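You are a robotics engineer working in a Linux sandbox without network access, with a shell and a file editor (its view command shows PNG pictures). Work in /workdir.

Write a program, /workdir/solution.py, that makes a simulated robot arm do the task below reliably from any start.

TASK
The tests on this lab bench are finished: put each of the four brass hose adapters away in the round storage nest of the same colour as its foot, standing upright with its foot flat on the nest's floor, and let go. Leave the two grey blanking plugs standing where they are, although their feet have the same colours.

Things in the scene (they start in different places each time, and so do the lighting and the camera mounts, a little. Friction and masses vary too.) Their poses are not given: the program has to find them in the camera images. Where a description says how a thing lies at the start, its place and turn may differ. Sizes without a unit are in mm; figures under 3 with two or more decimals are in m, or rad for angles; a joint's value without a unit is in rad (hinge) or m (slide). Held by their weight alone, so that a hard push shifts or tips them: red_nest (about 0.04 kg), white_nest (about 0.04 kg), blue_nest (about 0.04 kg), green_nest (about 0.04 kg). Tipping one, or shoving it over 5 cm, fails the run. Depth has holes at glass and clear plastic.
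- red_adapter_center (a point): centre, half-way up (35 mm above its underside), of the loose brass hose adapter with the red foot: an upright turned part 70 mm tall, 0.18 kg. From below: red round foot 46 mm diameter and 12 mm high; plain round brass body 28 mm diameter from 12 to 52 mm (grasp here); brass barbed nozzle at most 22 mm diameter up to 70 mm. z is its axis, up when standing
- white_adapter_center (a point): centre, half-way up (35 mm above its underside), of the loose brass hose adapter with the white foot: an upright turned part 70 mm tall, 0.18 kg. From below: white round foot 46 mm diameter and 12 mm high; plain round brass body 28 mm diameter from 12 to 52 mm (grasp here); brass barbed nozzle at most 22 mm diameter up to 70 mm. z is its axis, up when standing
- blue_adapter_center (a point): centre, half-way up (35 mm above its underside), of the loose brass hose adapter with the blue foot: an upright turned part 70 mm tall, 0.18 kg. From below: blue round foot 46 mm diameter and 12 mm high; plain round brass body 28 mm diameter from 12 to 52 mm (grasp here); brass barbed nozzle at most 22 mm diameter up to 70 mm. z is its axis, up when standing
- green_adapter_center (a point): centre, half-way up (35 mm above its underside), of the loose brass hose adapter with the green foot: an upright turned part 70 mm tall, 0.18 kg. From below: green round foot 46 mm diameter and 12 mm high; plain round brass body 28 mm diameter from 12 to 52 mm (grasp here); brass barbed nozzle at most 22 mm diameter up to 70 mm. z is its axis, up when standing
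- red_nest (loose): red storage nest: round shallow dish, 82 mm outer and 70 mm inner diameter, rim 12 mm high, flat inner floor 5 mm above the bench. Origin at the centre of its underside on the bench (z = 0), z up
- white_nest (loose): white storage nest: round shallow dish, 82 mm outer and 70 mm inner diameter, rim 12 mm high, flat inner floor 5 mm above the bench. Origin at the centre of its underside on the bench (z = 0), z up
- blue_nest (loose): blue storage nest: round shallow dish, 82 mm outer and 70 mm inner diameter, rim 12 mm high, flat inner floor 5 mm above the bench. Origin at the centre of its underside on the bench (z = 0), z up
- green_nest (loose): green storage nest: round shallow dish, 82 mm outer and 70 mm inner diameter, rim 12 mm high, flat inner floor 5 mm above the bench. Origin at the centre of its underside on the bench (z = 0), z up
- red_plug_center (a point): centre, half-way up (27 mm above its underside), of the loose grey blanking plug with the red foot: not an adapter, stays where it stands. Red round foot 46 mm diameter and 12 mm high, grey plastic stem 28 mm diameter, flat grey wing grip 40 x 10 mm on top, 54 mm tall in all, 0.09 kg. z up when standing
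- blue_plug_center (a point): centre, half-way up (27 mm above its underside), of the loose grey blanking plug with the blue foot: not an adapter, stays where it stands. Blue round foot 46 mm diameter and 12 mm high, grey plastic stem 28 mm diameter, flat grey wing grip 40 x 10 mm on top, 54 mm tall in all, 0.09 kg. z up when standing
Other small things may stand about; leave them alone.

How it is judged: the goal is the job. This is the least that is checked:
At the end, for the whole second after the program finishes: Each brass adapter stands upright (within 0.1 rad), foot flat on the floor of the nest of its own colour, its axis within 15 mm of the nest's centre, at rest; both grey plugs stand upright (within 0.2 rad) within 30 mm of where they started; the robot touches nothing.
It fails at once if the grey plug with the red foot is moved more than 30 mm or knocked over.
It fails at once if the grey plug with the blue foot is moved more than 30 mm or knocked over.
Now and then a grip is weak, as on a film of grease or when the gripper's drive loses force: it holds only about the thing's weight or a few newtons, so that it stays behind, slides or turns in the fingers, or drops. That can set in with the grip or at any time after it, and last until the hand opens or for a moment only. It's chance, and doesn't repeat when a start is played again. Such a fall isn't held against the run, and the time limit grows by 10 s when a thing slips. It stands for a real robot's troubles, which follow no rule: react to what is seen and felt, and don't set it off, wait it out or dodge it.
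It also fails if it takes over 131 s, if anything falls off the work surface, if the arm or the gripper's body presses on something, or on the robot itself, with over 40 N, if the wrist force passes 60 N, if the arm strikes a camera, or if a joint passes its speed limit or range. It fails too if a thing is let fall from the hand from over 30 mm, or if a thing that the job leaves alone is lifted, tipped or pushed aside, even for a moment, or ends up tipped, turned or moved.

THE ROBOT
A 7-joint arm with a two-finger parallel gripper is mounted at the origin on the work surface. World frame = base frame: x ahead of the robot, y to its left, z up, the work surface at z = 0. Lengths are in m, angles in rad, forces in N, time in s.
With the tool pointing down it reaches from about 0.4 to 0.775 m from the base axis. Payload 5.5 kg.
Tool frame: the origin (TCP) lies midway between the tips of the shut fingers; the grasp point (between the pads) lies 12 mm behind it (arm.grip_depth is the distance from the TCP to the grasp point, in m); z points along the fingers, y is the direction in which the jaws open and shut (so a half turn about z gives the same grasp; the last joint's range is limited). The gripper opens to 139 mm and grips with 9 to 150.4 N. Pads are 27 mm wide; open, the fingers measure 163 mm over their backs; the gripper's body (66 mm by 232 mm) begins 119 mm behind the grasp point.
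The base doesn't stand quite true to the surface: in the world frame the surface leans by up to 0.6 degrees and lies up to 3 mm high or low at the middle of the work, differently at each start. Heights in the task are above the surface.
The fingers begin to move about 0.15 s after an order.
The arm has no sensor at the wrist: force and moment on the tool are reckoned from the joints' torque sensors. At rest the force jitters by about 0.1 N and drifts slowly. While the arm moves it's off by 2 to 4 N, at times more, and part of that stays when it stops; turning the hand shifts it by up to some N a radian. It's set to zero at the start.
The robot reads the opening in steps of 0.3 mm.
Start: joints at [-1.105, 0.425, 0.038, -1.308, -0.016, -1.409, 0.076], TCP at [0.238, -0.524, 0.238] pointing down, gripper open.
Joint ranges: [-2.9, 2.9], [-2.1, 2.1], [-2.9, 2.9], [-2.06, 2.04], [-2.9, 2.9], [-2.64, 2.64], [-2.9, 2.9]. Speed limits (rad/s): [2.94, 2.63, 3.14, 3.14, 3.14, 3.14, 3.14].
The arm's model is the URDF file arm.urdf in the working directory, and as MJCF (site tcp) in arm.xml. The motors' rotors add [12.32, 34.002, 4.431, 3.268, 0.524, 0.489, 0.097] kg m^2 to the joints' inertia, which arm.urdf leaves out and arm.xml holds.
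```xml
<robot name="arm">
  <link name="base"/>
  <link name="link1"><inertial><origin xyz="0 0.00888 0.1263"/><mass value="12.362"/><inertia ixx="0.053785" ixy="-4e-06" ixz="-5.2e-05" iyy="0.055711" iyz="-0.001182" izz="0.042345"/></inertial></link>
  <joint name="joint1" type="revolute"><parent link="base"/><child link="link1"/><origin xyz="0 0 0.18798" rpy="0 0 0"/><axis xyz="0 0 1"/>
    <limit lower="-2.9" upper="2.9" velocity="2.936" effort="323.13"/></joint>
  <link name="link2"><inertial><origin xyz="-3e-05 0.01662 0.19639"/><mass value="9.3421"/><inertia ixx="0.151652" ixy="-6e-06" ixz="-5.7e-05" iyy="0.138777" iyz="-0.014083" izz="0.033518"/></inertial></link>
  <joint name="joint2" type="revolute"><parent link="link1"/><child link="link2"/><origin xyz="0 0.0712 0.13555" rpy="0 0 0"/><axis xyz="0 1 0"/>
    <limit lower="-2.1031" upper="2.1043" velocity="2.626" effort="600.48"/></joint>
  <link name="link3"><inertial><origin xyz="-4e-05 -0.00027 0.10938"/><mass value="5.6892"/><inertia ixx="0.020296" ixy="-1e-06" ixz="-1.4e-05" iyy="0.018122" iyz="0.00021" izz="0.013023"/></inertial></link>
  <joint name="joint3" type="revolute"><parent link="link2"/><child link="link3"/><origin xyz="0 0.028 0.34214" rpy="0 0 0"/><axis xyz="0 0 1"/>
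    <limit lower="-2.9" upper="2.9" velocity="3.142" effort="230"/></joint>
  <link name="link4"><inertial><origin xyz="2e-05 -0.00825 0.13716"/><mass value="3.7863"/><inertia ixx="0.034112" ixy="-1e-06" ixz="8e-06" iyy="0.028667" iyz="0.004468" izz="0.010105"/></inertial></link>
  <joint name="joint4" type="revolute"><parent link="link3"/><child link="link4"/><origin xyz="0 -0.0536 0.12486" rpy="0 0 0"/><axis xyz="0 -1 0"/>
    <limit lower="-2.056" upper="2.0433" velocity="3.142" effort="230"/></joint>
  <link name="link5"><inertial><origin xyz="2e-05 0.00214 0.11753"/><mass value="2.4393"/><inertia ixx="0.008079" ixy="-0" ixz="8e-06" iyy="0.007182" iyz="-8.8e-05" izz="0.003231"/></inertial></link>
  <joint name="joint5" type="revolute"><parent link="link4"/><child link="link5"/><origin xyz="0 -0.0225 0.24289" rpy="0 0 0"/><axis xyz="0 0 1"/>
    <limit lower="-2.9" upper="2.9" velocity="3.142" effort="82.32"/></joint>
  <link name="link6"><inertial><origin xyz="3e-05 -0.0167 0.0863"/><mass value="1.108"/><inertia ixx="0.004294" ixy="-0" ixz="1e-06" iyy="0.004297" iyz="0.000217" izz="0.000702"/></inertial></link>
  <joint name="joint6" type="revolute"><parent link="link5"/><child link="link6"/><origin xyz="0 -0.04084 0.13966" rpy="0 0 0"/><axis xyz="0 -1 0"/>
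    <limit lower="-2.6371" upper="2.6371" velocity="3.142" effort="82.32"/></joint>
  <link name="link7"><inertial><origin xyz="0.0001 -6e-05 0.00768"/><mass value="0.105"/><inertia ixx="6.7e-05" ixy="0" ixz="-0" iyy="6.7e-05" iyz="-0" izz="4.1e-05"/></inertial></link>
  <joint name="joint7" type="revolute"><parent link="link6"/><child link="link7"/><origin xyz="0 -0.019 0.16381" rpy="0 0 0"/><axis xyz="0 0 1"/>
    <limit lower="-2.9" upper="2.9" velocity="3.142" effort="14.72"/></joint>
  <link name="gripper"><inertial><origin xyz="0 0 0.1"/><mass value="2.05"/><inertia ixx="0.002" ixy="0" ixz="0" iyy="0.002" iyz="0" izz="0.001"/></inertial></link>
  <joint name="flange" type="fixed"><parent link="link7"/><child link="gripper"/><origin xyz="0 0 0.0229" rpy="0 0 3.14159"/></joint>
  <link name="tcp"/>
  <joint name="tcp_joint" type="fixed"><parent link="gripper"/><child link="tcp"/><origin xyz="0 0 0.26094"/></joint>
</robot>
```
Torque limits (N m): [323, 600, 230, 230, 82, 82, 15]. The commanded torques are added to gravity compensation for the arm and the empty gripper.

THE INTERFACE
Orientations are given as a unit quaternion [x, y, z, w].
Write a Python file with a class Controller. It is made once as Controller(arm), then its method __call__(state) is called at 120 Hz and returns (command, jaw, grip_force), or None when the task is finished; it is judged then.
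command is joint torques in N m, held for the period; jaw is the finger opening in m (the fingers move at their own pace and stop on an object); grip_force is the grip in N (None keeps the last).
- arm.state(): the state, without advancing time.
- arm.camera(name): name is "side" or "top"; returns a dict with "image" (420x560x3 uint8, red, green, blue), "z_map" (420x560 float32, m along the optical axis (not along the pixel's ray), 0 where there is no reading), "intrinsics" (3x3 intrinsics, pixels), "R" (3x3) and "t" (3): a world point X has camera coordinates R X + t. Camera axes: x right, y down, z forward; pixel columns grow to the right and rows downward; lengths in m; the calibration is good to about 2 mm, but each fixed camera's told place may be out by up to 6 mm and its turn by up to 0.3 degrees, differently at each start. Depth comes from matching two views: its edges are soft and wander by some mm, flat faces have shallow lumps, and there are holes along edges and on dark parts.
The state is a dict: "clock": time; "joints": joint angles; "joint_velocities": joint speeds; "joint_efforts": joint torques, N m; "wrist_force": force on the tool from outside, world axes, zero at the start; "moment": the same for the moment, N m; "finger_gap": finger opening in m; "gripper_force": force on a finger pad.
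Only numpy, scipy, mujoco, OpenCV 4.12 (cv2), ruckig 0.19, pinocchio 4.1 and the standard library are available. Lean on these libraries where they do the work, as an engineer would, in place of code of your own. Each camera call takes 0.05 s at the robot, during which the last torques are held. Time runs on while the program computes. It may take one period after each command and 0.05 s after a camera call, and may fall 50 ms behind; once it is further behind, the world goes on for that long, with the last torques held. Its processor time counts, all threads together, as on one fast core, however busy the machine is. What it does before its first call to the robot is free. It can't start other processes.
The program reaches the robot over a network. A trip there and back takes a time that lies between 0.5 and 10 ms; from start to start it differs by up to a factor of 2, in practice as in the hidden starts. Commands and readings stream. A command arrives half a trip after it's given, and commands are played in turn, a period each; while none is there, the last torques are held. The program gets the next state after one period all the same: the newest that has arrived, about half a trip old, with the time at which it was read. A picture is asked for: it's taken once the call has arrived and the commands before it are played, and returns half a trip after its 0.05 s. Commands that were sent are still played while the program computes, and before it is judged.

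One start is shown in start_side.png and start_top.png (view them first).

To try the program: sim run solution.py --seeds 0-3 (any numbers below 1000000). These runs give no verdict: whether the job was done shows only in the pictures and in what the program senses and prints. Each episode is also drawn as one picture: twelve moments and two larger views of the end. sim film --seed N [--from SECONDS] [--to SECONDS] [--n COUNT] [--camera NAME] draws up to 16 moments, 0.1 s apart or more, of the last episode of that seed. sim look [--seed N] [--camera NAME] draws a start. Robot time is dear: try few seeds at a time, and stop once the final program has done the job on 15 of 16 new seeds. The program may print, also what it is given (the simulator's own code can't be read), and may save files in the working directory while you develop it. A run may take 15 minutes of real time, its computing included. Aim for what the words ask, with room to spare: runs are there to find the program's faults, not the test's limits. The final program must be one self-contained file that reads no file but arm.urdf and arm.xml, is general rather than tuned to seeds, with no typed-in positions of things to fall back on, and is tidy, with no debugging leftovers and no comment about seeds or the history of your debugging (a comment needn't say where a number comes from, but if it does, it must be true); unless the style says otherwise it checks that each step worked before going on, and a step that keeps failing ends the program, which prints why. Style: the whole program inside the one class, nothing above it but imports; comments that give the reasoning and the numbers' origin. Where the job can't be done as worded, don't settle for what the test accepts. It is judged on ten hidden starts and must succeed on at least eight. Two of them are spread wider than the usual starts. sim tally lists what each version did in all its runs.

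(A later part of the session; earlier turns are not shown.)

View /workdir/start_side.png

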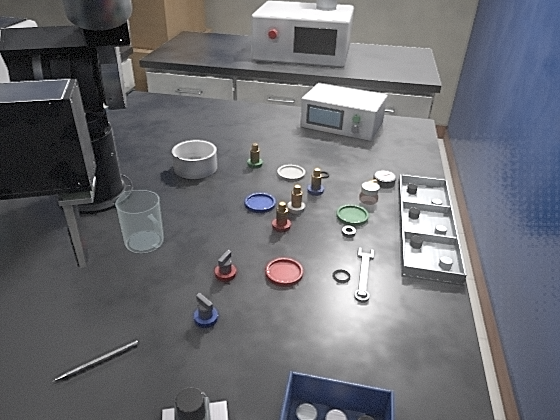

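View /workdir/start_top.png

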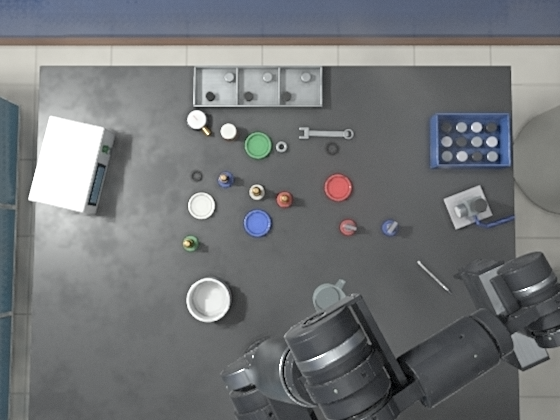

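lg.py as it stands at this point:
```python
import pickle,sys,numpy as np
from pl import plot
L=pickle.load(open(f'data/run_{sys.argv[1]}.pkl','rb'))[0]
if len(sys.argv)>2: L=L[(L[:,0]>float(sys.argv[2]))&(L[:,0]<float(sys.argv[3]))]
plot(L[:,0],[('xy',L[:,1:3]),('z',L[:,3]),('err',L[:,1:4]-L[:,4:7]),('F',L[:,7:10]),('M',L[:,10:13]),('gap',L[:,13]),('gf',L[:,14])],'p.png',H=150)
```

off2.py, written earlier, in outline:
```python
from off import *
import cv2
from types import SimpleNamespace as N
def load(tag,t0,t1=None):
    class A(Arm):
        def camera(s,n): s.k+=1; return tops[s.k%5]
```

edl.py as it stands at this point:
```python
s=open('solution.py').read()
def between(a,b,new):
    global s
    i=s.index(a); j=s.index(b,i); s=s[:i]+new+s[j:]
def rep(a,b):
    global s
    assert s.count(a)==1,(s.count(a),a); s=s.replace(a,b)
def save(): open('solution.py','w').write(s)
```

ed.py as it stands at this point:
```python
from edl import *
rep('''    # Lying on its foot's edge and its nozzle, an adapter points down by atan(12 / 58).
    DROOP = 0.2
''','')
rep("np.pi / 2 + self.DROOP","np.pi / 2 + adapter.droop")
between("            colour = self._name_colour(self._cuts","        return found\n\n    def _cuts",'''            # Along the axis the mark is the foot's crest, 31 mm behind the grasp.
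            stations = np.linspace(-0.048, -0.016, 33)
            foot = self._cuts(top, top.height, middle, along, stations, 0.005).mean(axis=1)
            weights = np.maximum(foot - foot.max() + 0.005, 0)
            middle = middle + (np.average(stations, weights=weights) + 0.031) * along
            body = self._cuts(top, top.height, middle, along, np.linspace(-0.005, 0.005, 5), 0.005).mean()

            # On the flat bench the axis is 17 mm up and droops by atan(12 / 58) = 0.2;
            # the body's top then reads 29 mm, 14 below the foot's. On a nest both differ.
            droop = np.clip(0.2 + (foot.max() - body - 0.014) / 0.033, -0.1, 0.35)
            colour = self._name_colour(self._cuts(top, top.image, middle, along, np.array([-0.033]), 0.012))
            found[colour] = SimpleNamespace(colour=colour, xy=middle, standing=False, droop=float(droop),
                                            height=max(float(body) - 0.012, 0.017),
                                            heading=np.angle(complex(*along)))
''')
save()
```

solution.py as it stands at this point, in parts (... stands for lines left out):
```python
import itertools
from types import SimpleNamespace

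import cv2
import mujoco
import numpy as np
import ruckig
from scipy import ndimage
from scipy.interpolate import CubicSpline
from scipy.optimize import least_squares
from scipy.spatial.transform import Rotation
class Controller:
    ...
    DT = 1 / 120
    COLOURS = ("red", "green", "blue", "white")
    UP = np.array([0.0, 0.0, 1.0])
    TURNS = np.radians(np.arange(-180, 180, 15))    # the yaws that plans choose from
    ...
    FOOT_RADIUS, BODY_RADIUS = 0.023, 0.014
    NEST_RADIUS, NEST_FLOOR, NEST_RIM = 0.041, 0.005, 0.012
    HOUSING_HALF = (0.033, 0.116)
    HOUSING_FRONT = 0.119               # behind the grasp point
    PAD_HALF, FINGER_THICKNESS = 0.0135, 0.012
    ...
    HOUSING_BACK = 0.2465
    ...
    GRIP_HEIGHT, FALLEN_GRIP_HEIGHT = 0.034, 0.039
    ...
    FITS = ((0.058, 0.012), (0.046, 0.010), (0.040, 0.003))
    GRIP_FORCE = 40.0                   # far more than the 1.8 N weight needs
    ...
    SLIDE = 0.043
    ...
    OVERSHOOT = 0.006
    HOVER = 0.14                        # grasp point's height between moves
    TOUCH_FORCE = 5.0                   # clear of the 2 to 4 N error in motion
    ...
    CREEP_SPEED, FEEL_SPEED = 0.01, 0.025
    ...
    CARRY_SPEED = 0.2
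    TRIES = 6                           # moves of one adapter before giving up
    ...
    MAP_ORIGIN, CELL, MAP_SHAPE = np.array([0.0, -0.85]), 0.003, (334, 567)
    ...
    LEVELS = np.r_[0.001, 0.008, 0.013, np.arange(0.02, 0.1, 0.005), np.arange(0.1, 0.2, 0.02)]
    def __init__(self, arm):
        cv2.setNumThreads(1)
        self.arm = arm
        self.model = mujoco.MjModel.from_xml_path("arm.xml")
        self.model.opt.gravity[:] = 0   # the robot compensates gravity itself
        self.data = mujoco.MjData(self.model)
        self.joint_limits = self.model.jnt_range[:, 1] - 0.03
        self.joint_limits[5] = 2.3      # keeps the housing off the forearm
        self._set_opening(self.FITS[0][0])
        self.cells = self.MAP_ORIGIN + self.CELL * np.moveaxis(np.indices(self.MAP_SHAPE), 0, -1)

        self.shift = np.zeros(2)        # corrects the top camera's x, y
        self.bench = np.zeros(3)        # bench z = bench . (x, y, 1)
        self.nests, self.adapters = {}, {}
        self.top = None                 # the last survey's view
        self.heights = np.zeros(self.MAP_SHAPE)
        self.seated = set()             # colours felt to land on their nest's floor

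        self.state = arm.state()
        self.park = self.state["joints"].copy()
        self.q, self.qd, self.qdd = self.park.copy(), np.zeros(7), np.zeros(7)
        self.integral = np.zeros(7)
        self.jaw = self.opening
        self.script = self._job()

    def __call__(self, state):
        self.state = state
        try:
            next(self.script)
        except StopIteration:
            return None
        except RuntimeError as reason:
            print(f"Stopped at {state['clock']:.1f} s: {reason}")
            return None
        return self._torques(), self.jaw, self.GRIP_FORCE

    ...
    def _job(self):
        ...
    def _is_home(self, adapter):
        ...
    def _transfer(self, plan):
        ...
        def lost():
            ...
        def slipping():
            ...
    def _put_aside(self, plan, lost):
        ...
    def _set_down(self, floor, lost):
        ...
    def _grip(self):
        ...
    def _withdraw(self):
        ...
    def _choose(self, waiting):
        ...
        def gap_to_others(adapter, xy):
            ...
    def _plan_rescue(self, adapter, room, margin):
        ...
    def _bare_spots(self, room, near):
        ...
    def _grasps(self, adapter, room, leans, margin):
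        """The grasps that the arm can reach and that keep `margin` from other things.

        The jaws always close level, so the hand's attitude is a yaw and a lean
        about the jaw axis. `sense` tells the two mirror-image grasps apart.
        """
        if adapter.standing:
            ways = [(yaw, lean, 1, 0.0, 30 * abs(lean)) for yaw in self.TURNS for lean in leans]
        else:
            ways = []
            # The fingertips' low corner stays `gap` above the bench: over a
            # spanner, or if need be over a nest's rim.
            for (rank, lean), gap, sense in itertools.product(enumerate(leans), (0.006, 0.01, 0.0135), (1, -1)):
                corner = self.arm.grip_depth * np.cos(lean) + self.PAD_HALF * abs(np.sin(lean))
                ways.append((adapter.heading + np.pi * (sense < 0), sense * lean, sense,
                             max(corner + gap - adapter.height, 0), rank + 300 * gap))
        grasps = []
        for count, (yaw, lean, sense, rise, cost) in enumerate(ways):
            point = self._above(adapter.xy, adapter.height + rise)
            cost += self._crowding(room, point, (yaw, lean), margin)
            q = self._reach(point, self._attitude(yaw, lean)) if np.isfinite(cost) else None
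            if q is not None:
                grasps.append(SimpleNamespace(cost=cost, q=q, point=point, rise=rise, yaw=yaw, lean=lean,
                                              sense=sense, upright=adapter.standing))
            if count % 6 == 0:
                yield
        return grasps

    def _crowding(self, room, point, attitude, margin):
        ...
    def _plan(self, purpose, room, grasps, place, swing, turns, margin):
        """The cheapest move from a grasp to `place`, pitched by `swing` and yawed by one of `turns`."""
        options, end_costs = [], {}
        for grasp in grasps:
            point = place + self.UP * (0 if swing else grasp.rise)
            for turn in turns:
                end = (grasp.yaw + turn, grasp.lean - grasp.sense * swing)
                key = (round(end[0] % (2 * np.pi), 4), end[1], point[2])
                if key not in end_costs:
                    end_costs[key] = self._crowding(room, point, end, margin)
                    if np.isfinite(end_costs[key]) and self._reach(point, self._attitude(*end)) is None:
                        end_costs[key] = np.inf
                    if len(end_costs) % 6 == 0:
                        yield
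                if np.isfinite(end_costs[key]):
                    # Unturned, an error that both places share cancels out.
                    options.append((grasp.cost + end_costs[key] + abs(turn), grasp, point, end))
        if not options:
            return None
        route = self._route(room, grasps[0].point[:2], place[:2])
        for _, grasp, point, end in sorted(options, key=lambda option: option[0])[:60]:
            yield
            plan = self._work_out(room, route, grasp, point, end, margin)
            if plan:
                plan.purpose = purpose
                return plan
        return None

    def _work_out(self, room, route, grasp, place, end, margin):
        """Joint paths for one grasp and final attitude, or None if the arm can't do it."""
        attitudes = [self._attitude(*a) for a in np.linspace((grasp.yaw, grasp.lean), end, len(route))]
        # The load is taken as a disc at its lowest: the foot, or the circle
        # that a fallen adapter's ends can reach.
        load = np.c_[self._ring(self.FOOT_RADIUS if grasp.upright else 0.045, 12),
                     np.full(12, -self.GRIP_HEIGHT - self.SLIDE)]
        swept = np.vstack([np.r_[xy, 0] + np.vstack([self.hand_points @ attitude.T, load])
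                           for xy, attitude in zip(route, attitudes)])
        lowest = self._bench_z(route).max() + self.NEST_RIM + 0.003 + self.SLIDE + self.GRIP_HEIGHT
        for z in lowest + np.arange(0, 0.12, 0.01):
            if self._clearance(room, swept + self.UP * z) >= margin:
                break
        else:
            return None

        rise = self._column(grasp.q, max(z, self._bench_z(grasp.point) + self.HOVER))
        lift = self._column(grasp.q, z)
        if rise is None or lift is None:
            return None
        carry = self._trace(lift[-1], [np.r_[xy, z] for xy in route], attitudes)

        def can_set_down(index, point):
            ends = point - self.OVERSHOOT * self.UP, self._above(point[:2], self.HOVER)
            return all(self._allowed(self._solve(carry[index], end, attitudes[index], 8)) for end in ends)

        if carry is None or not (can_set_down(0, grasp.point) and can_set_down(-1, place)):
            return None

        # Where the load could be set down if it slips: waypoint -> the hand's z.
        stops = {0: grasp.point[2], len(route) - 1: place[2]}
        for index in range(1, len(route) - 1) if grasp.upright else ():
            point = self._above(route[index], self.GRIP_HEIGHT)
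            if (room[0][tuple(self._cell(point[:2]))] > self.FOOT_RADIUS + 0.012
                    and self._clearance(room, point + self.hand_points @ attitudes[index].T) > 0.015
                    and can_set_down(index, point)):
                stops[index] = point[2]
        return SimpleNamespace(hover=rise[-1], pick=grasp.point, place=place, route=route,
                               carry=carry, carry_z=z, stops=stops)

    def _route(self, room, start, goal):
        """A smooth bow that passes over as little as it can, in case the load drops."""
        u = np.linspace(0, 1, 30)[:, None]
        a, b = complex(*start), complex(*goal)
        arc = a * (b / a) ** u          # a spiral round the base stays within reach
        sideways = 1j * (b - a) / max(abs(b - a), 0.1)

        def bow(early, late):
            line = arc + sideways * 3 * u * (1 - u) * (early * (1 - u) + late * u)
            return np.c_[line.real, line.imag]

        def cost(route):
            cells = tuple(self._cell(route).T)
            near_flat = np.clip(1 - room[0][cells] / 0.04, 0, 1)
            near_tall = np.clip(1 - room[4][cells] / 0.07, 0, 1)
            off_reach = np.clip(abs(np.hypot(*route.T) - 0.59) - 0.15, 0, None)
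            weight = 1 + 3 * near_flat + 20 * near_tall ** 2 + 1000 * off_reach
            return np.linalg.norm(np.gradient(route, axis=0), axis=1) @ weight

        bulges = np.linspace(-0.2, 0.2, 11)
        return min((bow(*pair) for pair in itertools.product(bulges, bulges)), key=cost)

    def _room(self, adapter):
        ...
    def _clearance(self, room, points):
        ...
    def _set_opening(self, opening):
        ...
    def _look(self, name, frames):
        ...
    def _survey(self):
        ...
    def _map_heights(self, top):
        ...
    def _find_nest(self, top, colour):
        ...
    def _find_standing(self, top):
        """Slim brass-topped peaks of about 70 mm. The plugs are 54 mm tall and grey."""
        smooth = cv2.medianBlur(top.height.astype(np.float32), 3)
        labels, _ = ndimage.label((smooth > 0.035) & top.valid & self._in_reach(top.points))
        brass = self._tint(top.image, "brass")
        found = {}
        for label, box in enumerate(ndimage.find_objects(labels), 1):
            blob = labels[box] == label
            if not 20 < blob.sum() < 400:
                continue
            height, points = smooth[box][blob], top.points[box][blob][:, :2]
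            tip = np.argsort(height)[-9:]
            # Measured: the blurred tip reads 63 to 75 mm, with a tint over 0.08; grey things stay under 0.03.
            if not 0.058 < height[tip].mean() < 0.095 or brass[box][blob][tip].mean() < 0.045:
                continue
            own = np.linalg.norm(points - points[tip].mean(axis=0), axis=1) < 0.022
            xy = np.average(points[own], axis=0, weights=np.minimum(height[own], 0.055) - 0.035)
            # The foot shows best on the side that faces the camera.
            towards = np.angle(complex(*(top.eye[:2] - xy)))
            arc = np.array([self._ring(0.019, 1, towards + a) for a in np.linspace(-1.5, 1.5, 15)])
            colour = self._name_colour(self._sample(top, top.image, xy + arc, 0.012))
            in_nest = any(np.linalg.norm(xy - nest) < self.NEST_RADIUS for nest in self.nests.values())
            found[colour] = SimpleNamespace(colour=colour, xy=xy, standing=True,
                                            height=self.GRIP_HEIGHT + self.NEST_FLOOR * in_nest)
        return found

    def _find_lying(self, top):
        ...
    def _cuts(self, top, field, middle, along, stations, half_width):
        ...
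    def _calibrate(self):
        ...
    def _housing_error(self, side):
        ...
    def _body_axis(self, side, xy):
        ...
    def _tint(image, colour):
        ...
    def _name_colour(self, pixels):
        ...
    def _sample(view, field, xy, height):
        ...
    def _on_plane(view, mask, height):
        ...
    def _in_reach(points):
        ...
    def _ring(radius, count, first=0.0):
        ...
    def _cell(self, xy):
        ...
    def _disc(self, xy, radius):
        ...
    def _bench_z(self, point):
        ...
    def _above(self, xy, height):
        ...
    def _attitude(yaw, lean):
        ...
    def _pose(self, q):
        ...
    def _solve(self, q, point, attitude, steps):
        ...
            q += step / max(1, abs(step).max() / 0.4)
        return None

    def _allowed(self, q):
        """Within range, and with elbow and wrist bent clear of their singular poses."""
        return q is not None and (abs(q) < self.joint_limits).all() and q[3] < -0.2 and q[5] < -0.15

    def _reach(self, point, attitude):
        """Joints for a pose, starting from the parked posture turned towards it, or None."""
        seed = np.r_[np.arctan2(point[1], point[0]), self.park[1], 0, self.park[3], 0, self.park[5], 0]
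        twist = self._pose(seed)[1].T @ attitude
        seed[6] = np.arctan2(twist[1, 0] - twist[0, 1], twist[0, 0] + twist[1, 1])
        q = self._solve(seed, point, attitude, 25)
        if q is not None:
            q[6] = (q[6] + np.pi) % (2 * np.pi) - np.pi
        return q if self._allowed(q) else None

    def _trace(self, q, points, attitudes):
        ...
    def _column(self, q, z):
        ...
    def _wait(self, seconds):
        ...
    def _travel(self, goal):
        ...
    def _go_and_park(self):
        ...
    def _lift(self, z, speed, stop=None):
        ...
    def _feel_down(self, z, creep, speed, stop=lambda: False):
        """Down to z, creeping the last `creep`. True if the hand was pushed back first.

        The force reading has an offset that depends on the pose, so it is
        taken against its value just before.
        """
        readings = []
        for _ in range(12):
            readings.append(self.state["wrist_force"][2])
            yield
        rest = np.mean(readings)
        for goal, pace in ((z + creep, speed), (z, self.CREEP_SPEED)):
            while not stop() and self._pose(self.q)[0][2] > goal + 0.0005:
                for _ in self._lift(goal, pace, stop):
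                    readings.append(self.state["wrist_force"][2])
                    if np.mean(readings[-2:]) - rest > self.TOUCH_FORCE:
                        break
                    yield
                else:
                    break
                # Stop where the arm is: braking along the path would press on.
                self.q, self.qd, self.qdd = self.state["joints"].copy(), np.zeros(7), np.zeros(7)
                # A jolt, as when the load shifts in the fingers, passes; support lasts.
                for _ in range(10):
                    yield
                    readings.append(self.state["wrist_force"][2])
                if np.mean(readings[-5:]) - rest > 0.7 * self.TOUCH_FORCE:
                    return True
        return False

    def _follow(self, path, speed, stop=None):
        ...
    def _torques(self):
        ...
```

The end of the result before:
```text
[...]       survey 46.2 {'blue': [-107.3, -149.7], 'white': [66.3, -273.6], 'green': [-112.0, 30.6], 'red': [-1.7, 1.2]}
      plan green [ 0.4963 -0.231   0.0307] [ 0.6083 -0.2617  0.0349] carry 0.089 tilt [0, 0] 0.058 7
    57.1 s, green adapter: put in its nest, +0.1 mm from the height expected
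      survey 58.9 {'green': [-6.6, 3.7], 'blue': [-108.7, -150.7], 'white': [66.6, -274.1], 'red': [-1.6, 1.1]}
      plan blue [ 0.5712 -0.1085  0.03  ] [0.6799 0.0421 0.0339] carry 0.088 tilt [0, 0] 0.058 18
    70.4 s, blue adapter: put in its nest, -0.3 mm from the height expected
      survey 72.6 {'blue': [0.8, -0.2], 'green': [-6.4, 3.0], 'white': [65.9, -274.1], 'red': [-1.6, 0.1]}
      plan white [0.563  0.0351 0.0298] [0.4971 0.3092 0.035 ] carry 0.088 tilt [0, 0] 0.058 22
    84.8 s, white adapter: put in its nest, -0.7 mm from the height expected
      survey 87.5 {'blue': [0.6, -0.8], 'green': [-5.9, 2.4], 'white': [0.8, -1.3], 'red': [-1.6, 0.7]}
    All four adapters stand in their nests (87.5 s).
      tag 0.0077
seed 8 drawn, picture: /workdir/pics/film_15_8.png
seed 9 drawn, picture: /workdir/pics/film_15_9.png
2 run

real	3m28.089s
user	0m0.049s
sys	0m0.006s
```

```bash
cd /workdir; python lg.py 0.0077 19 58
```

View /workdir/p.png

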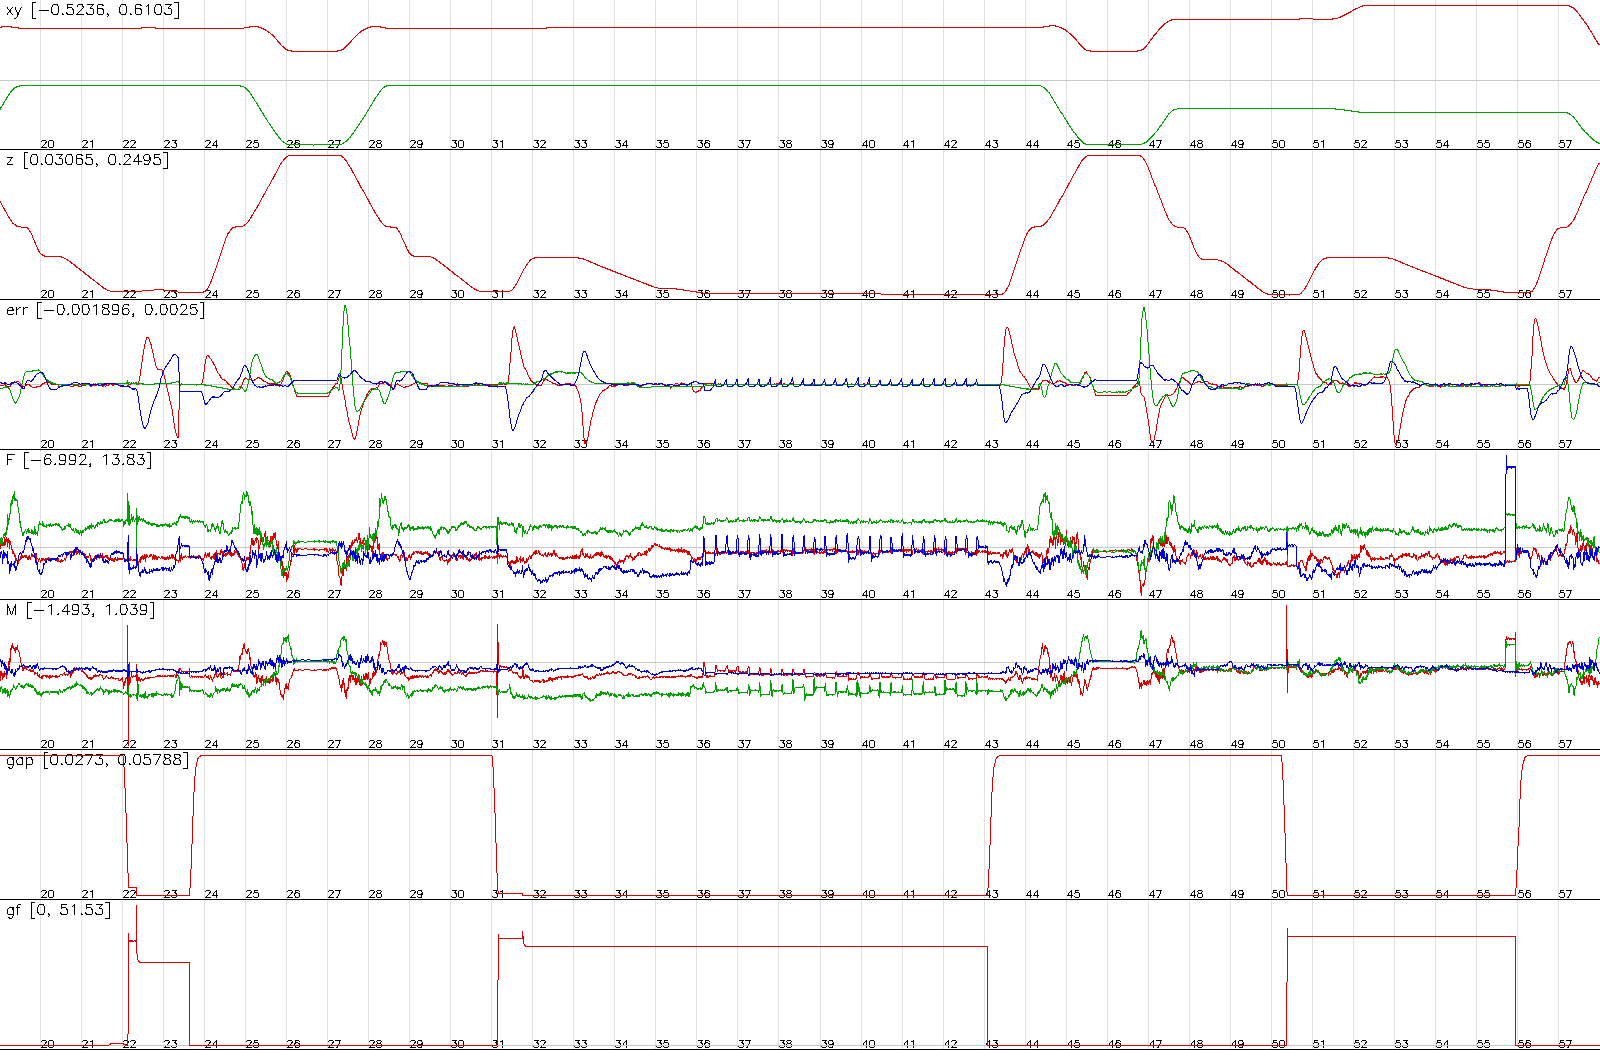

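```bash
cd /workdir; cat > cal.py <<'E'
from off2 import *
import glob
rows=[]
for tag in ('0.0036','0.0351','0.0161','0.0118','0.0177','0.0363','0.0191','0.0511','0.0077'):
    L,shots,shift,bench=pickle.load(open(f'data/run_{tag}.pkl','rb'))
    ts=[s[0] for s in shots if s[1]=='top']
    rel=np.flatnonzero((L[:-1,14]>5)&(L[1:,14]<=5))
    for i in rel:
        nxt=[t for t in ts[:-4] if t>L[i,0]]
        if not nxt or nxt[0]-L[i,0]>5: continue
        c=load(tag,nxt[0]); p,R=c._pose(L[i,15:22])
        if R[2,2]>-.95: continue
        a=min(c.adapters.values(),key=lambda a:np.linalg.norm(a.xy-p[:2])); e=a.xy-p[:2]
        if np.linalg.norm(e)>.012: continue
        j=R[:2,1]*np.sign(R[0,1]+R[1,1]); n=np.array([-j[1],j[0]])
        print(tag,a.colour,p[:2].round(2),'jaw',j.round(2),'along %.1f across %.1f'%(e@j*1e3,e@n*1e3),'shift',shift*1e3)
        rows.append(np.r_[p[:2]-[.53,0],j,e@j])
D=np.array(rows); x,y,jx,jy,e=D.T
A=np.c_[jx,jy,jx*x+jy*y]; k=np.linalg.lstsq(A,e,rcond=None)[0]; print(k,e.std(),(e-A@k).std())
E
python cal.py
```

```text
0.0036 blue [0.41 0.4 ] jaw [-0.5   0.87] along -3.9 across 0.9 shift [  4.4008 -12.5341]
0.0036 red [ 0.45 -0.17] jaw [-0.  1.] along 0.6 across -2.9 shift [  4.4008 -12.5341]
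0.0036 white [ 0.65 -0.22] jaw [0. 1.] along -0.1 across 0.0 shift [  4.4008 -12.5341]
0.0036 green [0.51 0.01] jaw [0. 1.] along -3.5 across 1.3 shift [  4.4008 -12.5341]
0.0351 white [ 0.66 -0.28] jaw [-0.  1.] along 1.1 across -2.7 shift [-5.6146 -0.9208]
0.0351 green [ 0.39 -0.21] jaw [-0.  1.] along 0.6 across 2.9 shift [-5.6146 -0.9208]
0.0351 red [0.55 0.28] jaw [-0.  1.] along -4.4 across -0.7 shift [-5.6146 -0.9208]
0.0161 blue [0.63 0.12] jaw [0. 1.] along -2.0 across 4.9 shift [-1.8555  2.5666]
0.0161 white [ 0.62 -0.28] jaw [-0.  1.] along -0.3 across -1.0 shift [-1.8555  2.5666]
0.0161 red [0.37 0.34] jaw [-0.  1.] along -3.0 across -3.2 shift [-1.8555  2.5666]
0.0161 green [ 0.42 -0.12] jaw [0. 1.] along -1.5 across -6.2 shift [-1.8555  2.5666]
0.0161 green [ 0.42 -0.12] jaw [-0.  1.] along -1.5 across -4.4 shift [-1.8555  2.5666]
0.0161 green [ 0.51 -0.21] jaw [-0.  1.] along 0.2 across -1.1 shift [-1.8555  2.5666]
0.0118 green [ 0.63 -0.16] jaw [0. 1.] along -0.8 across 0.8 shift [ 0.6088 -5.4874]
0.0118 green [0.49 0.3 ] jaw [0. 1.] along 0.6 across -3.1 shift [ 0.6088 -5.4874]
0.0118 red [0.45 0.01] jaw [-0.  1.] along 0.2 across -2.7 shift [ 0.6088 -5.4874]
0.0177 green [ 0.52 -0.26] jaw [0. 1.] along 2.0 across 0.9 shift [-0.9957 -1.2633]
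0.0177 red [0.65 0.05] jaw [0. 1.] along -1.7 across 2.8 shift [-0.9957 -1.2633]
0.0177 white [0.51 0.21] jaw [-0.  1.] along -1.1 across -1.1 shift [-0.9957 -1.2633]
0.0363 white [0.55 0.38] jaw [-0.  1.] along -4.5 across -0.3 shift [2.976 0.442]
0.0363 blue [0.66 0.1 ] jaw [0. 1.] along -1.3 across 0.4 shift [2.976 0.442]
0.0363 green [ 0.5  -0.07] jaw [-0.  1.] along 0.3 across -3.2 shift [2.976 0.442]
0.0191 blue [ 0.5  -0.09] jaw [0. 1.] along 0.2 across -1.0 shift [-1.6102 -0.2868]
0.0191 red [ 0.58 -0.19] jaw [0. 1.] along 2.1 across 4.9 shift [-1.6102 -0.2868]
0.0191 white [0.51 0.19] jaw [-0.5   0.87] along -3.3 across 2.1 shift [-1.6102 -0.2868]
0.0511 green [ 0.44 -0.13] jaw [-0.  1.] along 1.6 across -1.6 shift [-1.2637  3.5774]
0.0511 white [0.47 0.32] jaw [0. 1.] along -2.2 across -0.3 shift [-1.2637  3.5774]
0.0511 blue [0.69 0.03] jaw [-0.26  0.97] along -0.4 across 1.5 shift [-1.2637  3.5774]
0.0511 red [ 0.61 -0.37] jaw [-0.  1.] along 0.3 across 0.6 shift [-1.2637  3.5774]
0.0077 red [ 0.42 -0.04] jaw [0. 1.] along 4.2 across -0.2 shift [-8.762  -2.1695]
0.0077 red [ 0.43 -0.04] jaw [-0.  1.] along 1.7 across 2.9 shift [-8.762  -2.1695]
0.0077 green [ 0.61 -0.26] jaw [0. 1.] along 3.8 across 2.9 shift [-8.762  -2.1695]
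0.0077 blue [0.68 0.04] jaw [0. 1.] along 1.5 across -1.1 shift [-8.762  -2.1695]
0.0077 white [0.5  0.31] jaw [0. 1.] along -1.3 across -0.7 shift [-8.762  -2.1695]
[ 0.0028 -0.0004 -0.0059] 0.002113553096035928 0.0015560380053979332
```

```bash
cd /workdir; cat > ed.py <<'E'
from edl import *
rep('''            # The foot shows best''','''            # Only the near wall shows, which pulls that mean towards the camera
            # by 0.5 % of the way (measured on adapters centred by the jaws).
            xy += 0.005 * (xy - top.eye[:2])
            # The foot shows best''')
rep('''        rest = np.mean(readings)
''','''        rest, last_push = np.mean(readings), np.inf
''')
rep('''                # A jolt, as when the load shifts in the fingers, passes; support lasts.
''','''                # A jolt, as when the load shifts in the fingers, passes. Support
                # lasts or, if the grip is too weak to press, is met again at once.
''')
rep('''                if np.mean(readings[-5:]) - rest > 0.7 * self.TOUCH_FORCE:
                    return True
''','''                here = self._pose(self.q)[0][2]
                if np.mean(readings[-5:]) - rest > 0.7 * self.TOUCH_FORCE or last_push - here < 0.002:
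                    return True
                last_push = here
''')
save()
E
python ed.py; sed -i 's/rng.choice(\[-.8,.8\])/rng.choice([-.95,.95])/; s/s._feel_down(.03,0,.02)/s._lift(s._bench_z(pt)+.046,.05)/' tip.txt
(cat solution.py wrap.txt; sed 's/WHERE/min([i for i in p.stops],key=lambda i:abs(i-12))/' tip.txt; cat two.txt) > dev.py; time sim run dev.py --seeds 10-11
```

```text
seed 10: ran (126.62 s, 4.29 s of it while the program computed)
  peaks (forces smoothed over 0.04 s; joint_speed as a share of its limit): {'wrist_N': 20.17, 'joint_speed': 0.52}
  printed:
      survey 2.1 {'blue': [102.5, 236.0], 'green': [-69.3, -473.8], 'red': [65.6, -453.7], 'white': [-188.1, 350.2]}
      housing [-4.7  4.9  5.4]
    14.5 s, blue adapter: TIPPED ON PURPOSE
      survey 17.1 {'blue': ('lying', [0.626, 0.035], np.float64(-1.52), 0.017), 'green': [-68.7, -472.1], 'red': [66.4, -453.0], 'white': [-188.1, 350.0]}
      plan blue [0.6263 0.0348 0.0156] [0.618  0.188  0.0168] carry 0.091 tilt [0, 0] 0.058 2
    33.0 s, blue adapter: laid to hand, -0.7 mm from the height expected
      survey 36.1 {'blue': ('lying', [0.614, 0.195], np.float64(1.88), 0.017), 'green': [-69.1, -472.4], 'red': [65.7, -452.9], 'white': [-188.3, 349.0]}
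      plan blue [0.6141 0.1955 0.0231] [0.615  0.209  0.0385] carry 0.091 tilt [50, 60] 0.058 2
    48.5 s, blue adapter: stood up, +10.8 mm from the height expected (doubtful)
      survey 50.7 {'blue': [155.5, 233.7], 'green': [-69.3, -472.2], 'red': [65.6, -452.3], 'white': [-187.9, 349.1]}
      plan blue [0.6136 0.2216 0.0336] [ 0.4581 -0.0122  0.0382] carry 0.092 tilt [0, 0] 0.058 18
    58.4 s, blue adapter: the grip gave way
      survey 60.8 {'blue': [154.9, 235.1], 'green': [-69.3, -472.4], 'red': [65.3, -452.5], 'white': [-188.6, 349.5]}
      plan blue [0.6131 0.2231 0.0336] [ 0.4581 -0.012   0.0382] carry 0.092 tilt [0, 0] 0.058 18
    73.5 s, blue adapter: put in its nest, +0.5 mm from the height expected
      survey 76.0 {'blue': [-1.3, 4.0], 'green': [-69.1, -471.9], 'red': [64.8, -452.5], 'white': [-188.1, 350.0]}
      plan green [ 0.4433 -0.38    0.0306] [0.5125 0.0919 0.0385] carry 0.091 tilt [0, 0] 0.058 20
    89.5 s, green adapter: put in its nest, -1.7 mm from the height expected
      survey 91.7 {'green': [2.4, 2.2], 'blue': [-1.3, 4.6], 'red': [66.7, -452.6], 'white': [-189.0, 349.9]}
      plan red [ 0.4357 -0.2454  0.0317] [0.369  0.2072 0.0405] carry 0.153 tilt [9, 9] 0.058 11
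    107.8 s, red adapter: put in its nest, -1.8 mm from the height expected
      survey 110.3 {'green': [3.2, 2.8], 'blue': [-0.7, 4.5], 'white': [-189.1, 349.4], 'red': [1.9, -1.4]}
      plan white [0.4139 0.0923 0.0343] [ 0.6031 -0.2571  0.0352] carry 0.092 tilt [9, 9] 0.058 15
    123.3 s, white adapter: put in its nest, +1.4 mm from the height expected
      survey 125.1 {'white': [-1.1, 2.7], 'green': [3.3, 2.5], 'blue': [-1.4, 4.3], 'red': [1.3, -1.3]}
    All four adapters stand in their nests (125.1 s).
      tag 0.0407
seed 11: ran (121.2 s, 6.83 s of it while the program computed)
  peaks (forces smoothed over 0.04 s; joint_speed as a share of its limit): {'wrist_N': 17.2, 'joint_speed': 0.52}
  printed:
      survey 2.5 {'green': [122.4, 101.5], 'blue': [35.5, -345.3], 'red': [-113.7, 439.0], 'white': [-17.0, -272.1]}
      housing [-0.9 -1.   6.5]
    15.5 s, green adapter: TIPPED ON PURPOSE
      survey 18.4 {'green': ('lying', [0.625, 0.095], np.float64(-1.77), 0.018), 'blue': [35.2, -346.2], 'red': [-113.6, 438.4], 'white': [-18.6, -272.1]}
      plan green [0.6245 0.0951 0.0185] [ 0.654  -0.028   0.0182] carry 0.086 tilt [0, 0] 0.058 2
    33.7 s, green adapter: laid to hand, +0.6 mm from the height expected
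      survey 36.4 {'green': ('lying', [0.652, -0.022], np.float64(1.6), 0.017), 'blue': [34.9, -345.5], 'red': [-113.4, 438.1], 'white': [-17.4, -271.6]}
      plan green [ 0.6517 -0.0222  0.0176] [ 0.651  -0.019   0.0329] carry 0.086 tilt [50, 48] 0.058 2
    48.2 s, green adapter: stood up, +13.4 mm from the height expected (doubtful)
      survey 50.2 {'green': [85.0, -60.2], 'blue': [35.9, -345.9], 'red': [-113.2, 438.3], 'white': [-17.6, -272.5]}
      plan red [0.4496 0.0636 0.0272] [ 0.5628 -0.3748  0.0337] carry 0.087 tilt [0, 0] 0.058 14
    58.6 s, red adapter: the grip gave way
      survey 60.8 {'green': [83.8, -60.0], 'blue': [35.1, -345.8], 'red': [-113.3, 438.7], 'white': [-16.8, -272.6]}
      plan red [0.4493 0.064  0.0272] [ 0.5627 -0.3747  0.0337] carry 0.087 tilt [0, 0] 0.058 14
    74.9 s, red adapter: put in its nest, +0.3 mm from the height expected
      survey 77.1 {'green': [84.7, -60.2], 'blue': [35.4, -345.6], 'red': [-1.1, -0.3], 'white': [-18.5, -272.4]}
      plan green [ 0.6507 -0.0128  0.0279] [0.566  0.0474 0.0325] carry 0.086 tilt [0, 0] 0.058 8
    86.1 s, green adapter: the grip gave way
      survey 88.3 {'green': [84.3, -57.1], 'blue': [34.5, -345.5], 'red': [-2.4, 0.2], 'white': [-18.1, -272.3]}
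      plan green [ 0.6501 -0.0096  0.0279] [0.5659 0.0475 0.0325] carry 0.086 tilt [0, 0] 0.058 5
    99.5 s, green adapter: put in its nest, -0.2 mm from the height expected
      survey 101.6 {'blue': [35.0, -345.4], 'green': [0.3, 1.6], 'red': [-3.8, 0.7], 'white': [-16.8, -272.4]}
      plan blue [ 0.5686 -0.1568  0.0281] [0.5336 0.1885 0.032 ] carry 0.086 tilt [0, 0] 0.058 25
    114.0 s, blue adapter: put in its nest, -0.3 mm from the height expected
      survey 116.4 {'green': [0.2, 1.3], 'red': [-2.0, 0.2], 'blue': [-1.0, -2.2], 'white': [-17.4, -272.6]}
    Stopped at 119.7 s: no clear way to move: white
      tag 0.0044
seed 10 drawn, picture: /workdir/pics/film_17_10.png
seed 11 drawn, picture: /workdir/pics/film_17_11.png
2 run

real	6m21.023s
user	0m0.054s
sys	0m0.047s
```

```bash
cd /workdir; cat > d11.py <<'E'
from off2 import *
c=load('0.0044',61); show(c); a=c.adapters['white']; print(a,c.nests['white'])
room=run(c._room(a))
place=c._above(c.nests['white'],.039)
for o,m in c.FITS:
    c._set_opening(o)
    g=run(c._grasps(a,room,(0,.15,-.15,.3,-.3),m)); print(o,len(g),[(round(x.yaw,2),x.lean) for x in g][:10])
    print([round(float(c._clearance(room,place+c.hand_points@c._attitude(y,0).T)),3) for y in c.TURNS])
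    print([sum(c._reach(place,c._attitude(y,l)) is not None for y in c.TURNS) for l in (0,.15,.3)])
    p=run(c._plan('x',room,g,place,0,c.TURNS,m)); print(run.info,p is not None)
E
python d11.py
```

View /workdir/m.png

```text
Traceback (most recent call last):
  File "/workdir/d11.py", line 2, in <module>
    c=load('0.0044',61); show(c); a=c.adapters['white']; print(a,c.nests['white'])
  File "/workdir/off2.py", line 10, in load
    c=Controller(A(d)); c.shift=shift; c.bench=bench; run(c._survey()); return c
                                                      ~~~^^^^^^^^^^^^^
  File "/workdir/off.py", line 13, in run
    next(g); n+=1; u=time.process_time(); mx=max(mx,u-t); t=u
    ~~~~^^^
  File "/workdir/solution.py", line 499, in _survey
    top = self.top = yield from self._look("top", 5)
                     ^^^^^^^^^^^^^^^^^^^^^^^^^^^^^^^
  File "/workdir/solution.py", line 464, in _look
    shot = self.arm.camera(name)
  File "/workdir/off2.py", line 9, in camera
    def camera(s,n): s.k+=1; return tops[s.k%5]
                                    ~~~~^^^^^^^
IndexError: list index out of range
```

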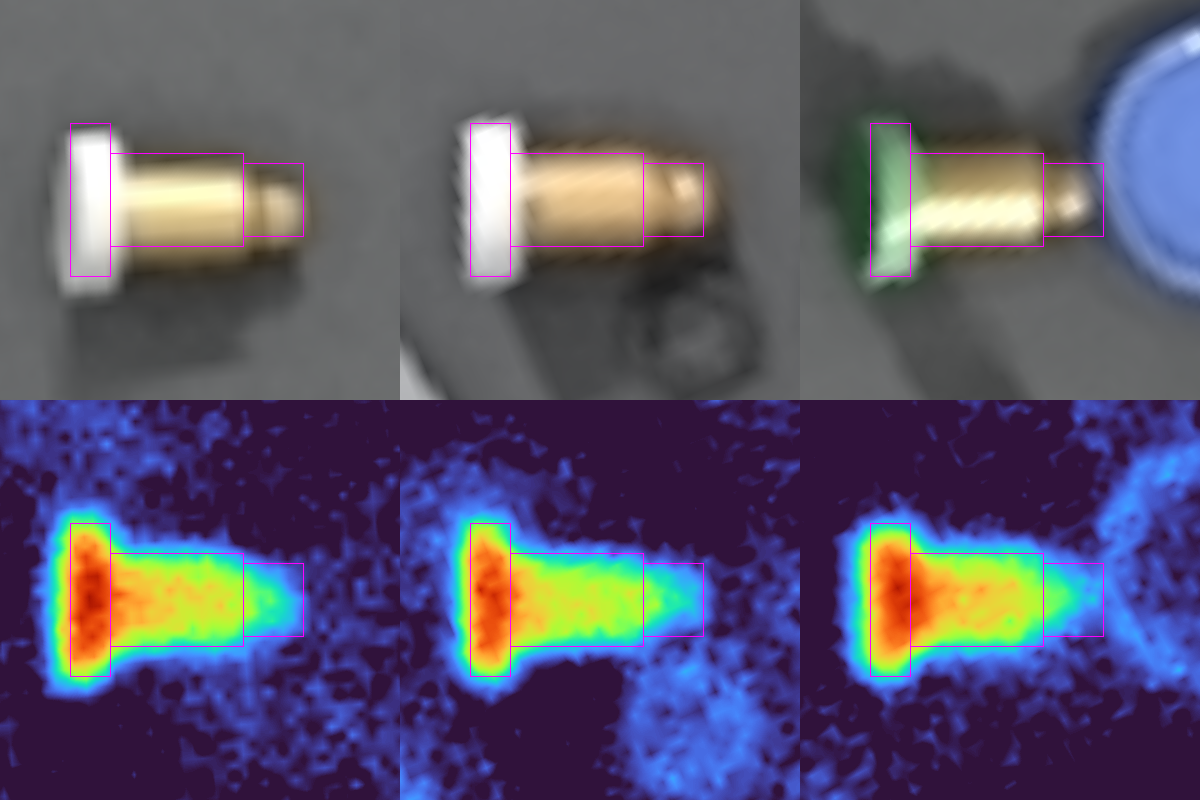

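```bash
cd /workdir; sed -i "s/,61)/,58)/" d11.py; python d11.py
```

View /workdir/m.png

```text
namespace(colour='white', xy=array([ 0.4   , -0.4123]), standing=True, height=0.034) [ 0.4168 -0.1397]
0.058 105 [(np.float64(-3.14), 0), (np.float64(-3.14), 0.15), (np.float64(-3.14), -0.15), (np.float64(-3.14), 0.3), (np.float64(-3.14), -0.3), (np.float64(-2.88), 0), (np.float64(-2.88), 0.15), (np.float64(-2.88), -0.15), (np.float64(-2.88), 0.3), (np.float64(-2.88), -0.3)]
[0.04, 0.039, 0.04, 0.039, 0.041, 0.049, 0.057, 0.068, 0.071, 0.065, 0.055, 0.044, 0.04, 0.039, 0.04, 0.039, 0.041, 0.049, 0.057, 0.068, 0.071, 0.065, 0.055, 0.044]
[22, 10, 10]
(80, 1.624, 0.046) False
0.046 105 [(np.float64(-3.14), 0), (np.float64(-3.14), 0.15), (np.float64(-3.14), -0.15), (np.float64(-3.14), 0.3), (np.float64(-3.14), -0.3), (np.float64(-2.88), 0), (np.float64(-2.88), 0.15), (np.float64(-2.88), -0.15), (np.float64(-2.88), 0.3), (np.float64(-2.88), -0.3)]
[0.045, 0.046, 0.046, 0.043, 0.045, 0.05, 0.058, 0.066, 0.07, 0.063, 0.055, 0.049, 0.045, 0.046, 0.046, 0.043, 0.045, 0.05, 0.058, 0.066, 0.07, 0.063, 0.055, 0.049]
[22, 10, 10]
(80, 1.56, 0.048) False
0.04 105 [(np.float64(-3.14), 0), (np.float64(-3.14), 0.15), (np.float64(-3.14), -0.15), (np.float64(-3.14), 0.3), (np.float64(-3.14), -0.3), (np.float64(-2.88), 0), (np.float64(-2.88), 0.15), (np.float64(-2.88), -0.15), (np.float64(-2.88), 0.3), (np.float64(-2.88), -0.3)]
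[0.047, 0.049, 0.05, 0.047, 0.049, 0.053, 0.058, 0.066, 0.071, 0.063, 0.057, 0.049, 0.047, 0.049, 0.05, 0.047, 0.049, 0.053, 0.058, 0.066, 0.071, 0.063, 0.057, 0.049]
[22, 10, 10]
(80, 1.636, 0.056) False
```

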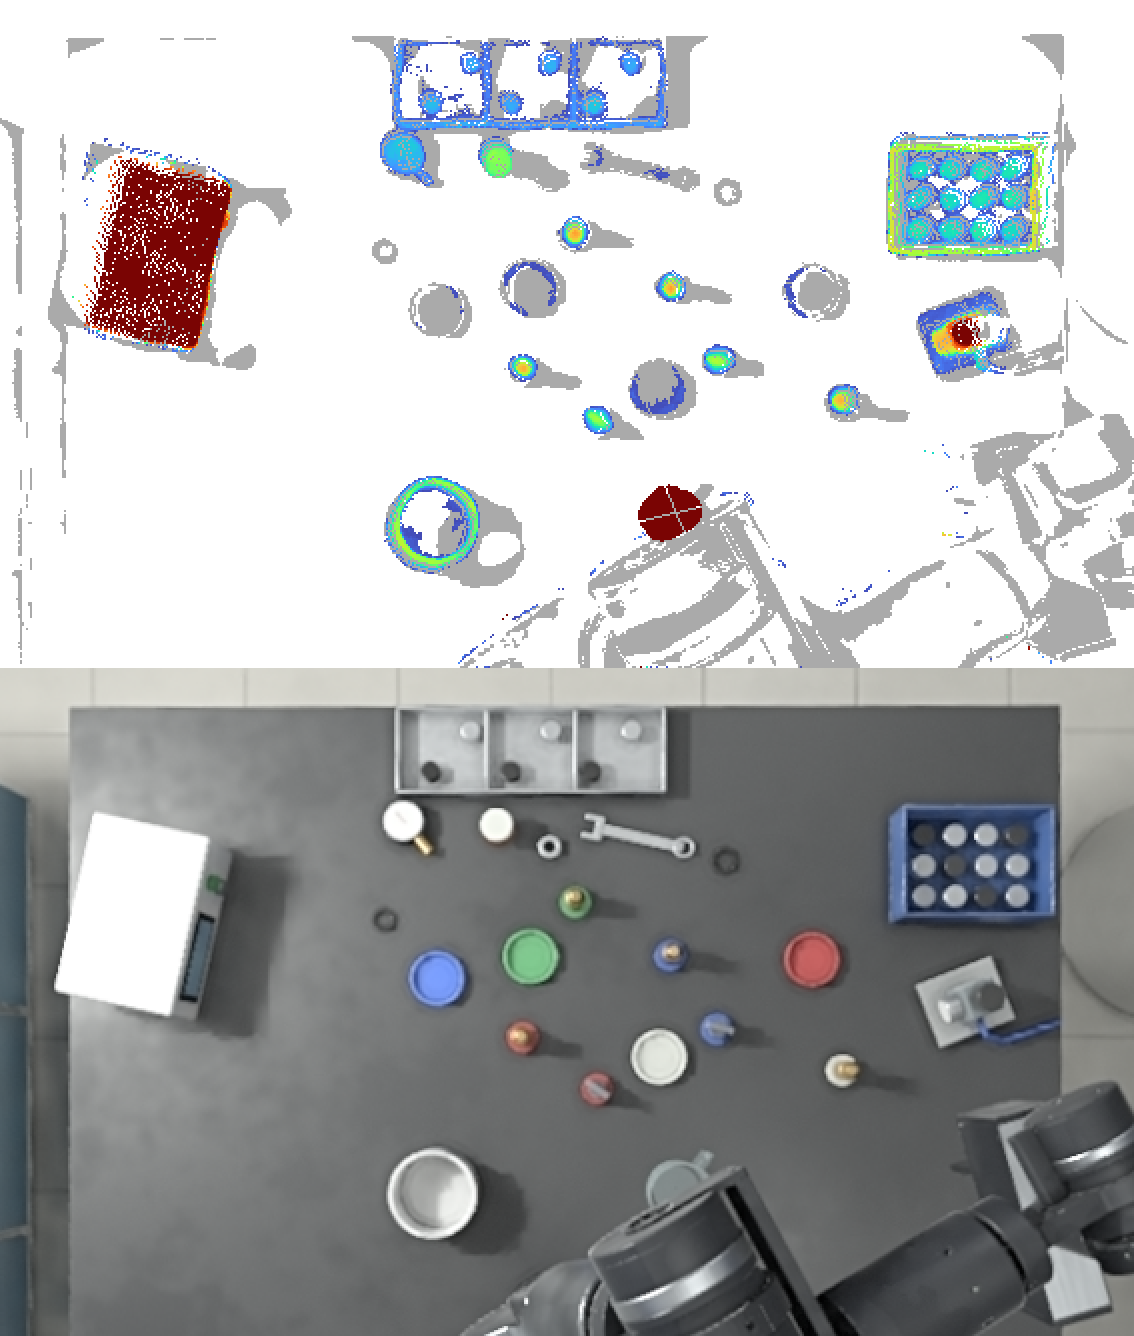

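```bash
cd /workdir; cat > ed.py <<'E'
from edl import *
rep('''        self.joint_limits = self.model.jnt_range[:, 1] - 0.03
        self.joint_limits[5] = 2.3      # keeps the housing off the forearm
''','''        self.lowest, self.highest = (self.model.jnt_range + (0.04, -0.04)).T
        self.lowest[5] = -2.3           # keeps the housing off the forearm
        self.highest[[3, 5]] = -0.2, -0.15      # elbow and wrist stay clear of straight
''')
between('''        """Within range, and with elbow''',"    def _reach",'''        return q is not None and (self.lowest < q).all() and (q < self.highest).all()

''')
rep('''            q = self._reach(point, self._attitude(yaw, lean)) if np.isfinite(cost) else None
''','''            q = self._reach(point, self._attitude(yaw, lean)) if np.isfinite(cost) else None
            if q is not None and not self._can_set_down(q, point):
                q = None
''')
rep('''                    if np.isfinite(end_costs[key]) and self._reach(point, self._attitude(*end)) is None:
                        end_costs[key] = np.inf
''','''                    if np.isfinite(end_costs[key]):
                        q = self._reach(point, self._attitude(*end))
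                        if q is None or not self._can_set_down(q, point):
                            end_costs[key] = np.inf
''')
between("        route = self._route(room, grasps[0]","    def _work_out",'''        options.sort(key=lambda option: option[0])
        for route in self._routes(room, grasps[0].point[:2], place[:2]):
            # What stops one option on the way tends to stop all of its lean.
            failures = Counter()
            for _, grasp, point, end in options:
                if failures[grasp.lean] < 6:
                    yield
                    plan = self._work_out(room, route, grasp, point, end, margin)
                    if plan:
                        plan.purpose = purpose
                        return plan
                    failures[grasp.lean] += 1
        return None

''')
rep("import itertools\n","import itertools\nfrom collections import Counter\n")
between("\n        def can_set_down(index","            return None\n\n        # Where the load",'''        if carry is None or not self._can_set_down(carry[-1], place):
''')
rep("and can_set_down(index, point)","and self._can_set_down(carry[index], point)")
between("    def _route(self","        u = np.linspace(0, 1, 30)",'''    def _can_set_down(self, q, point):
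        """Whether the hand, turned as at q, can feel down past a point and rise again."""
        attitude = self._pose(q)[1]
        ends = point - self.OVERSHOOT * self.UP, self._above(point[:2], self.HOVER)
        return all(self._allowed(self._solve(q, end, attitude, 8)) for end in ends)

    def _routes(self, room, start, goal):
        """The bow that passes over least, in case the load drops; failing that, the direct way."""
''')
rep("        return min((bow(*pair) for pair in itertools.product(bulges, bulges)), key=cost)","        return min((bow(*pair) for pair in itertools.product(bulges, bulges)), key=cost), bow(0, 0)")
save()
E
python ed.py; cat > stress.py <<'E'
from off2 import *
import collections
c=load('0.0044',58); base=c.heights.copy()
base[(c.cells[...,0]>.34)&(c.cells[...,0]<.69)&(abs(c.cells[...,1])<.47)]=0
from scipy import ndimage
free=ndimage.distance_transform_edt(base<.005)*.003
rng=np.random.default_rng(int(sys.argv[1])); cnt=collections.Counter(); T=[]
def paint(P,R):
    H=base.copy()
    for p,(kind) in zip(P,R):
        for r,h in kind: d=c._disc(p,r); H[d]=np.maximum(H[d],h)
    return H
AD=((.024,.012),(.016,.05),(.011,.07)); PL=((.024,.012),(.02,.054)); JAR=((.024,.05),); NE=((.041,.012),)
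for it in range(40):
    P=[];rad=[.023]*4+[.041]*4+[.023]*3; crowd=it%2
    r0,t0=rng.uniform(.45,.7),rng.uniform(-.5,.5)
    for q in rad:
        while True:
            r,t=rng.uniform(.395,.78),rng.uniform(-.95,.95); p=r*np.array([np.cos(t),np.sin(t)])
            if crowd and np.linalg.norm(p-r0*np.array([np.cos(t0),np.sin(t0)]))>.22: continue
            if free[tuple(c._cell(p))]>q+.015 and all(np.linalg.norm(p-o)>q+w+.018 for o,w in zip(P,rad)): P.append(p);break
    c.nests=dict(zip(c.COLOURS,P[4:8])); todo=list(c.COLOURS)
    c.adapters={k:N(colour=k,xy=p,standing=True,height=.034) for k,p in zip(c.COLOURS,P)}
    while todo:
        c.heights=paint([a.xy for a in c.adapters.values()]+P[4:],[AD]*4+[NE]*4+[PL,PL,JAR])
        try: p=run(c._choose([c.adapters[k] for k in todo]))
        except RuntimeError as e:
            print(it,e,[(c.adapters[k].xy,np.hypot(*c.adapters[k].xy),c.nests[k],np.hypot(*c.nests[k])) for k in todo]); cnt['fail']+=1; break
        T.append(run.info[1]); cnt[c.opening,'high' if p.carry_z>.11 else 'low']+=1
        for q in p.carry[[0,-1]]:
            assert c._column(q,.14) is not None
        assert c._column(p.carry[-1],p.place[2]-.006) is not None and c._column(p.hover,p.pick[2]) is not None
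        p.adapter.xy=c.nests[p.adapter.colour]; todo.remove(p.adapter.colour)
print(cnt,np.percentile(T,[50,90,100]))
E
for i in 1 2 3; do OMP_NUM_THREADS=1 python stress.py $i & done; OMP_NUM_THREADS=1 python d11.py | grep -E "True|False"; wait
```

```text
namespace(colour='white', xy=array([ 0.4   , -0.4123]), standing=True, height=0.034) [ 0.4168 -0.1397]
(21, 0.302, 0.035) True
(21, 0.288, 0.038) True
(21, 0.299, 0.037) True
Counter({(0.058, 'low'): 148, (0.058, 'high'): 12}) [0.5085 0.6201 0.773 ]
Counter({(0.058, 'low'): 146, (0.058, 'high'): 14}) [0.516  0.6441 0.876 ]
Counter({(0.058, 'low'): 152, (0.058, 'high'): 8}) [0.536 0.702 0.848]
```

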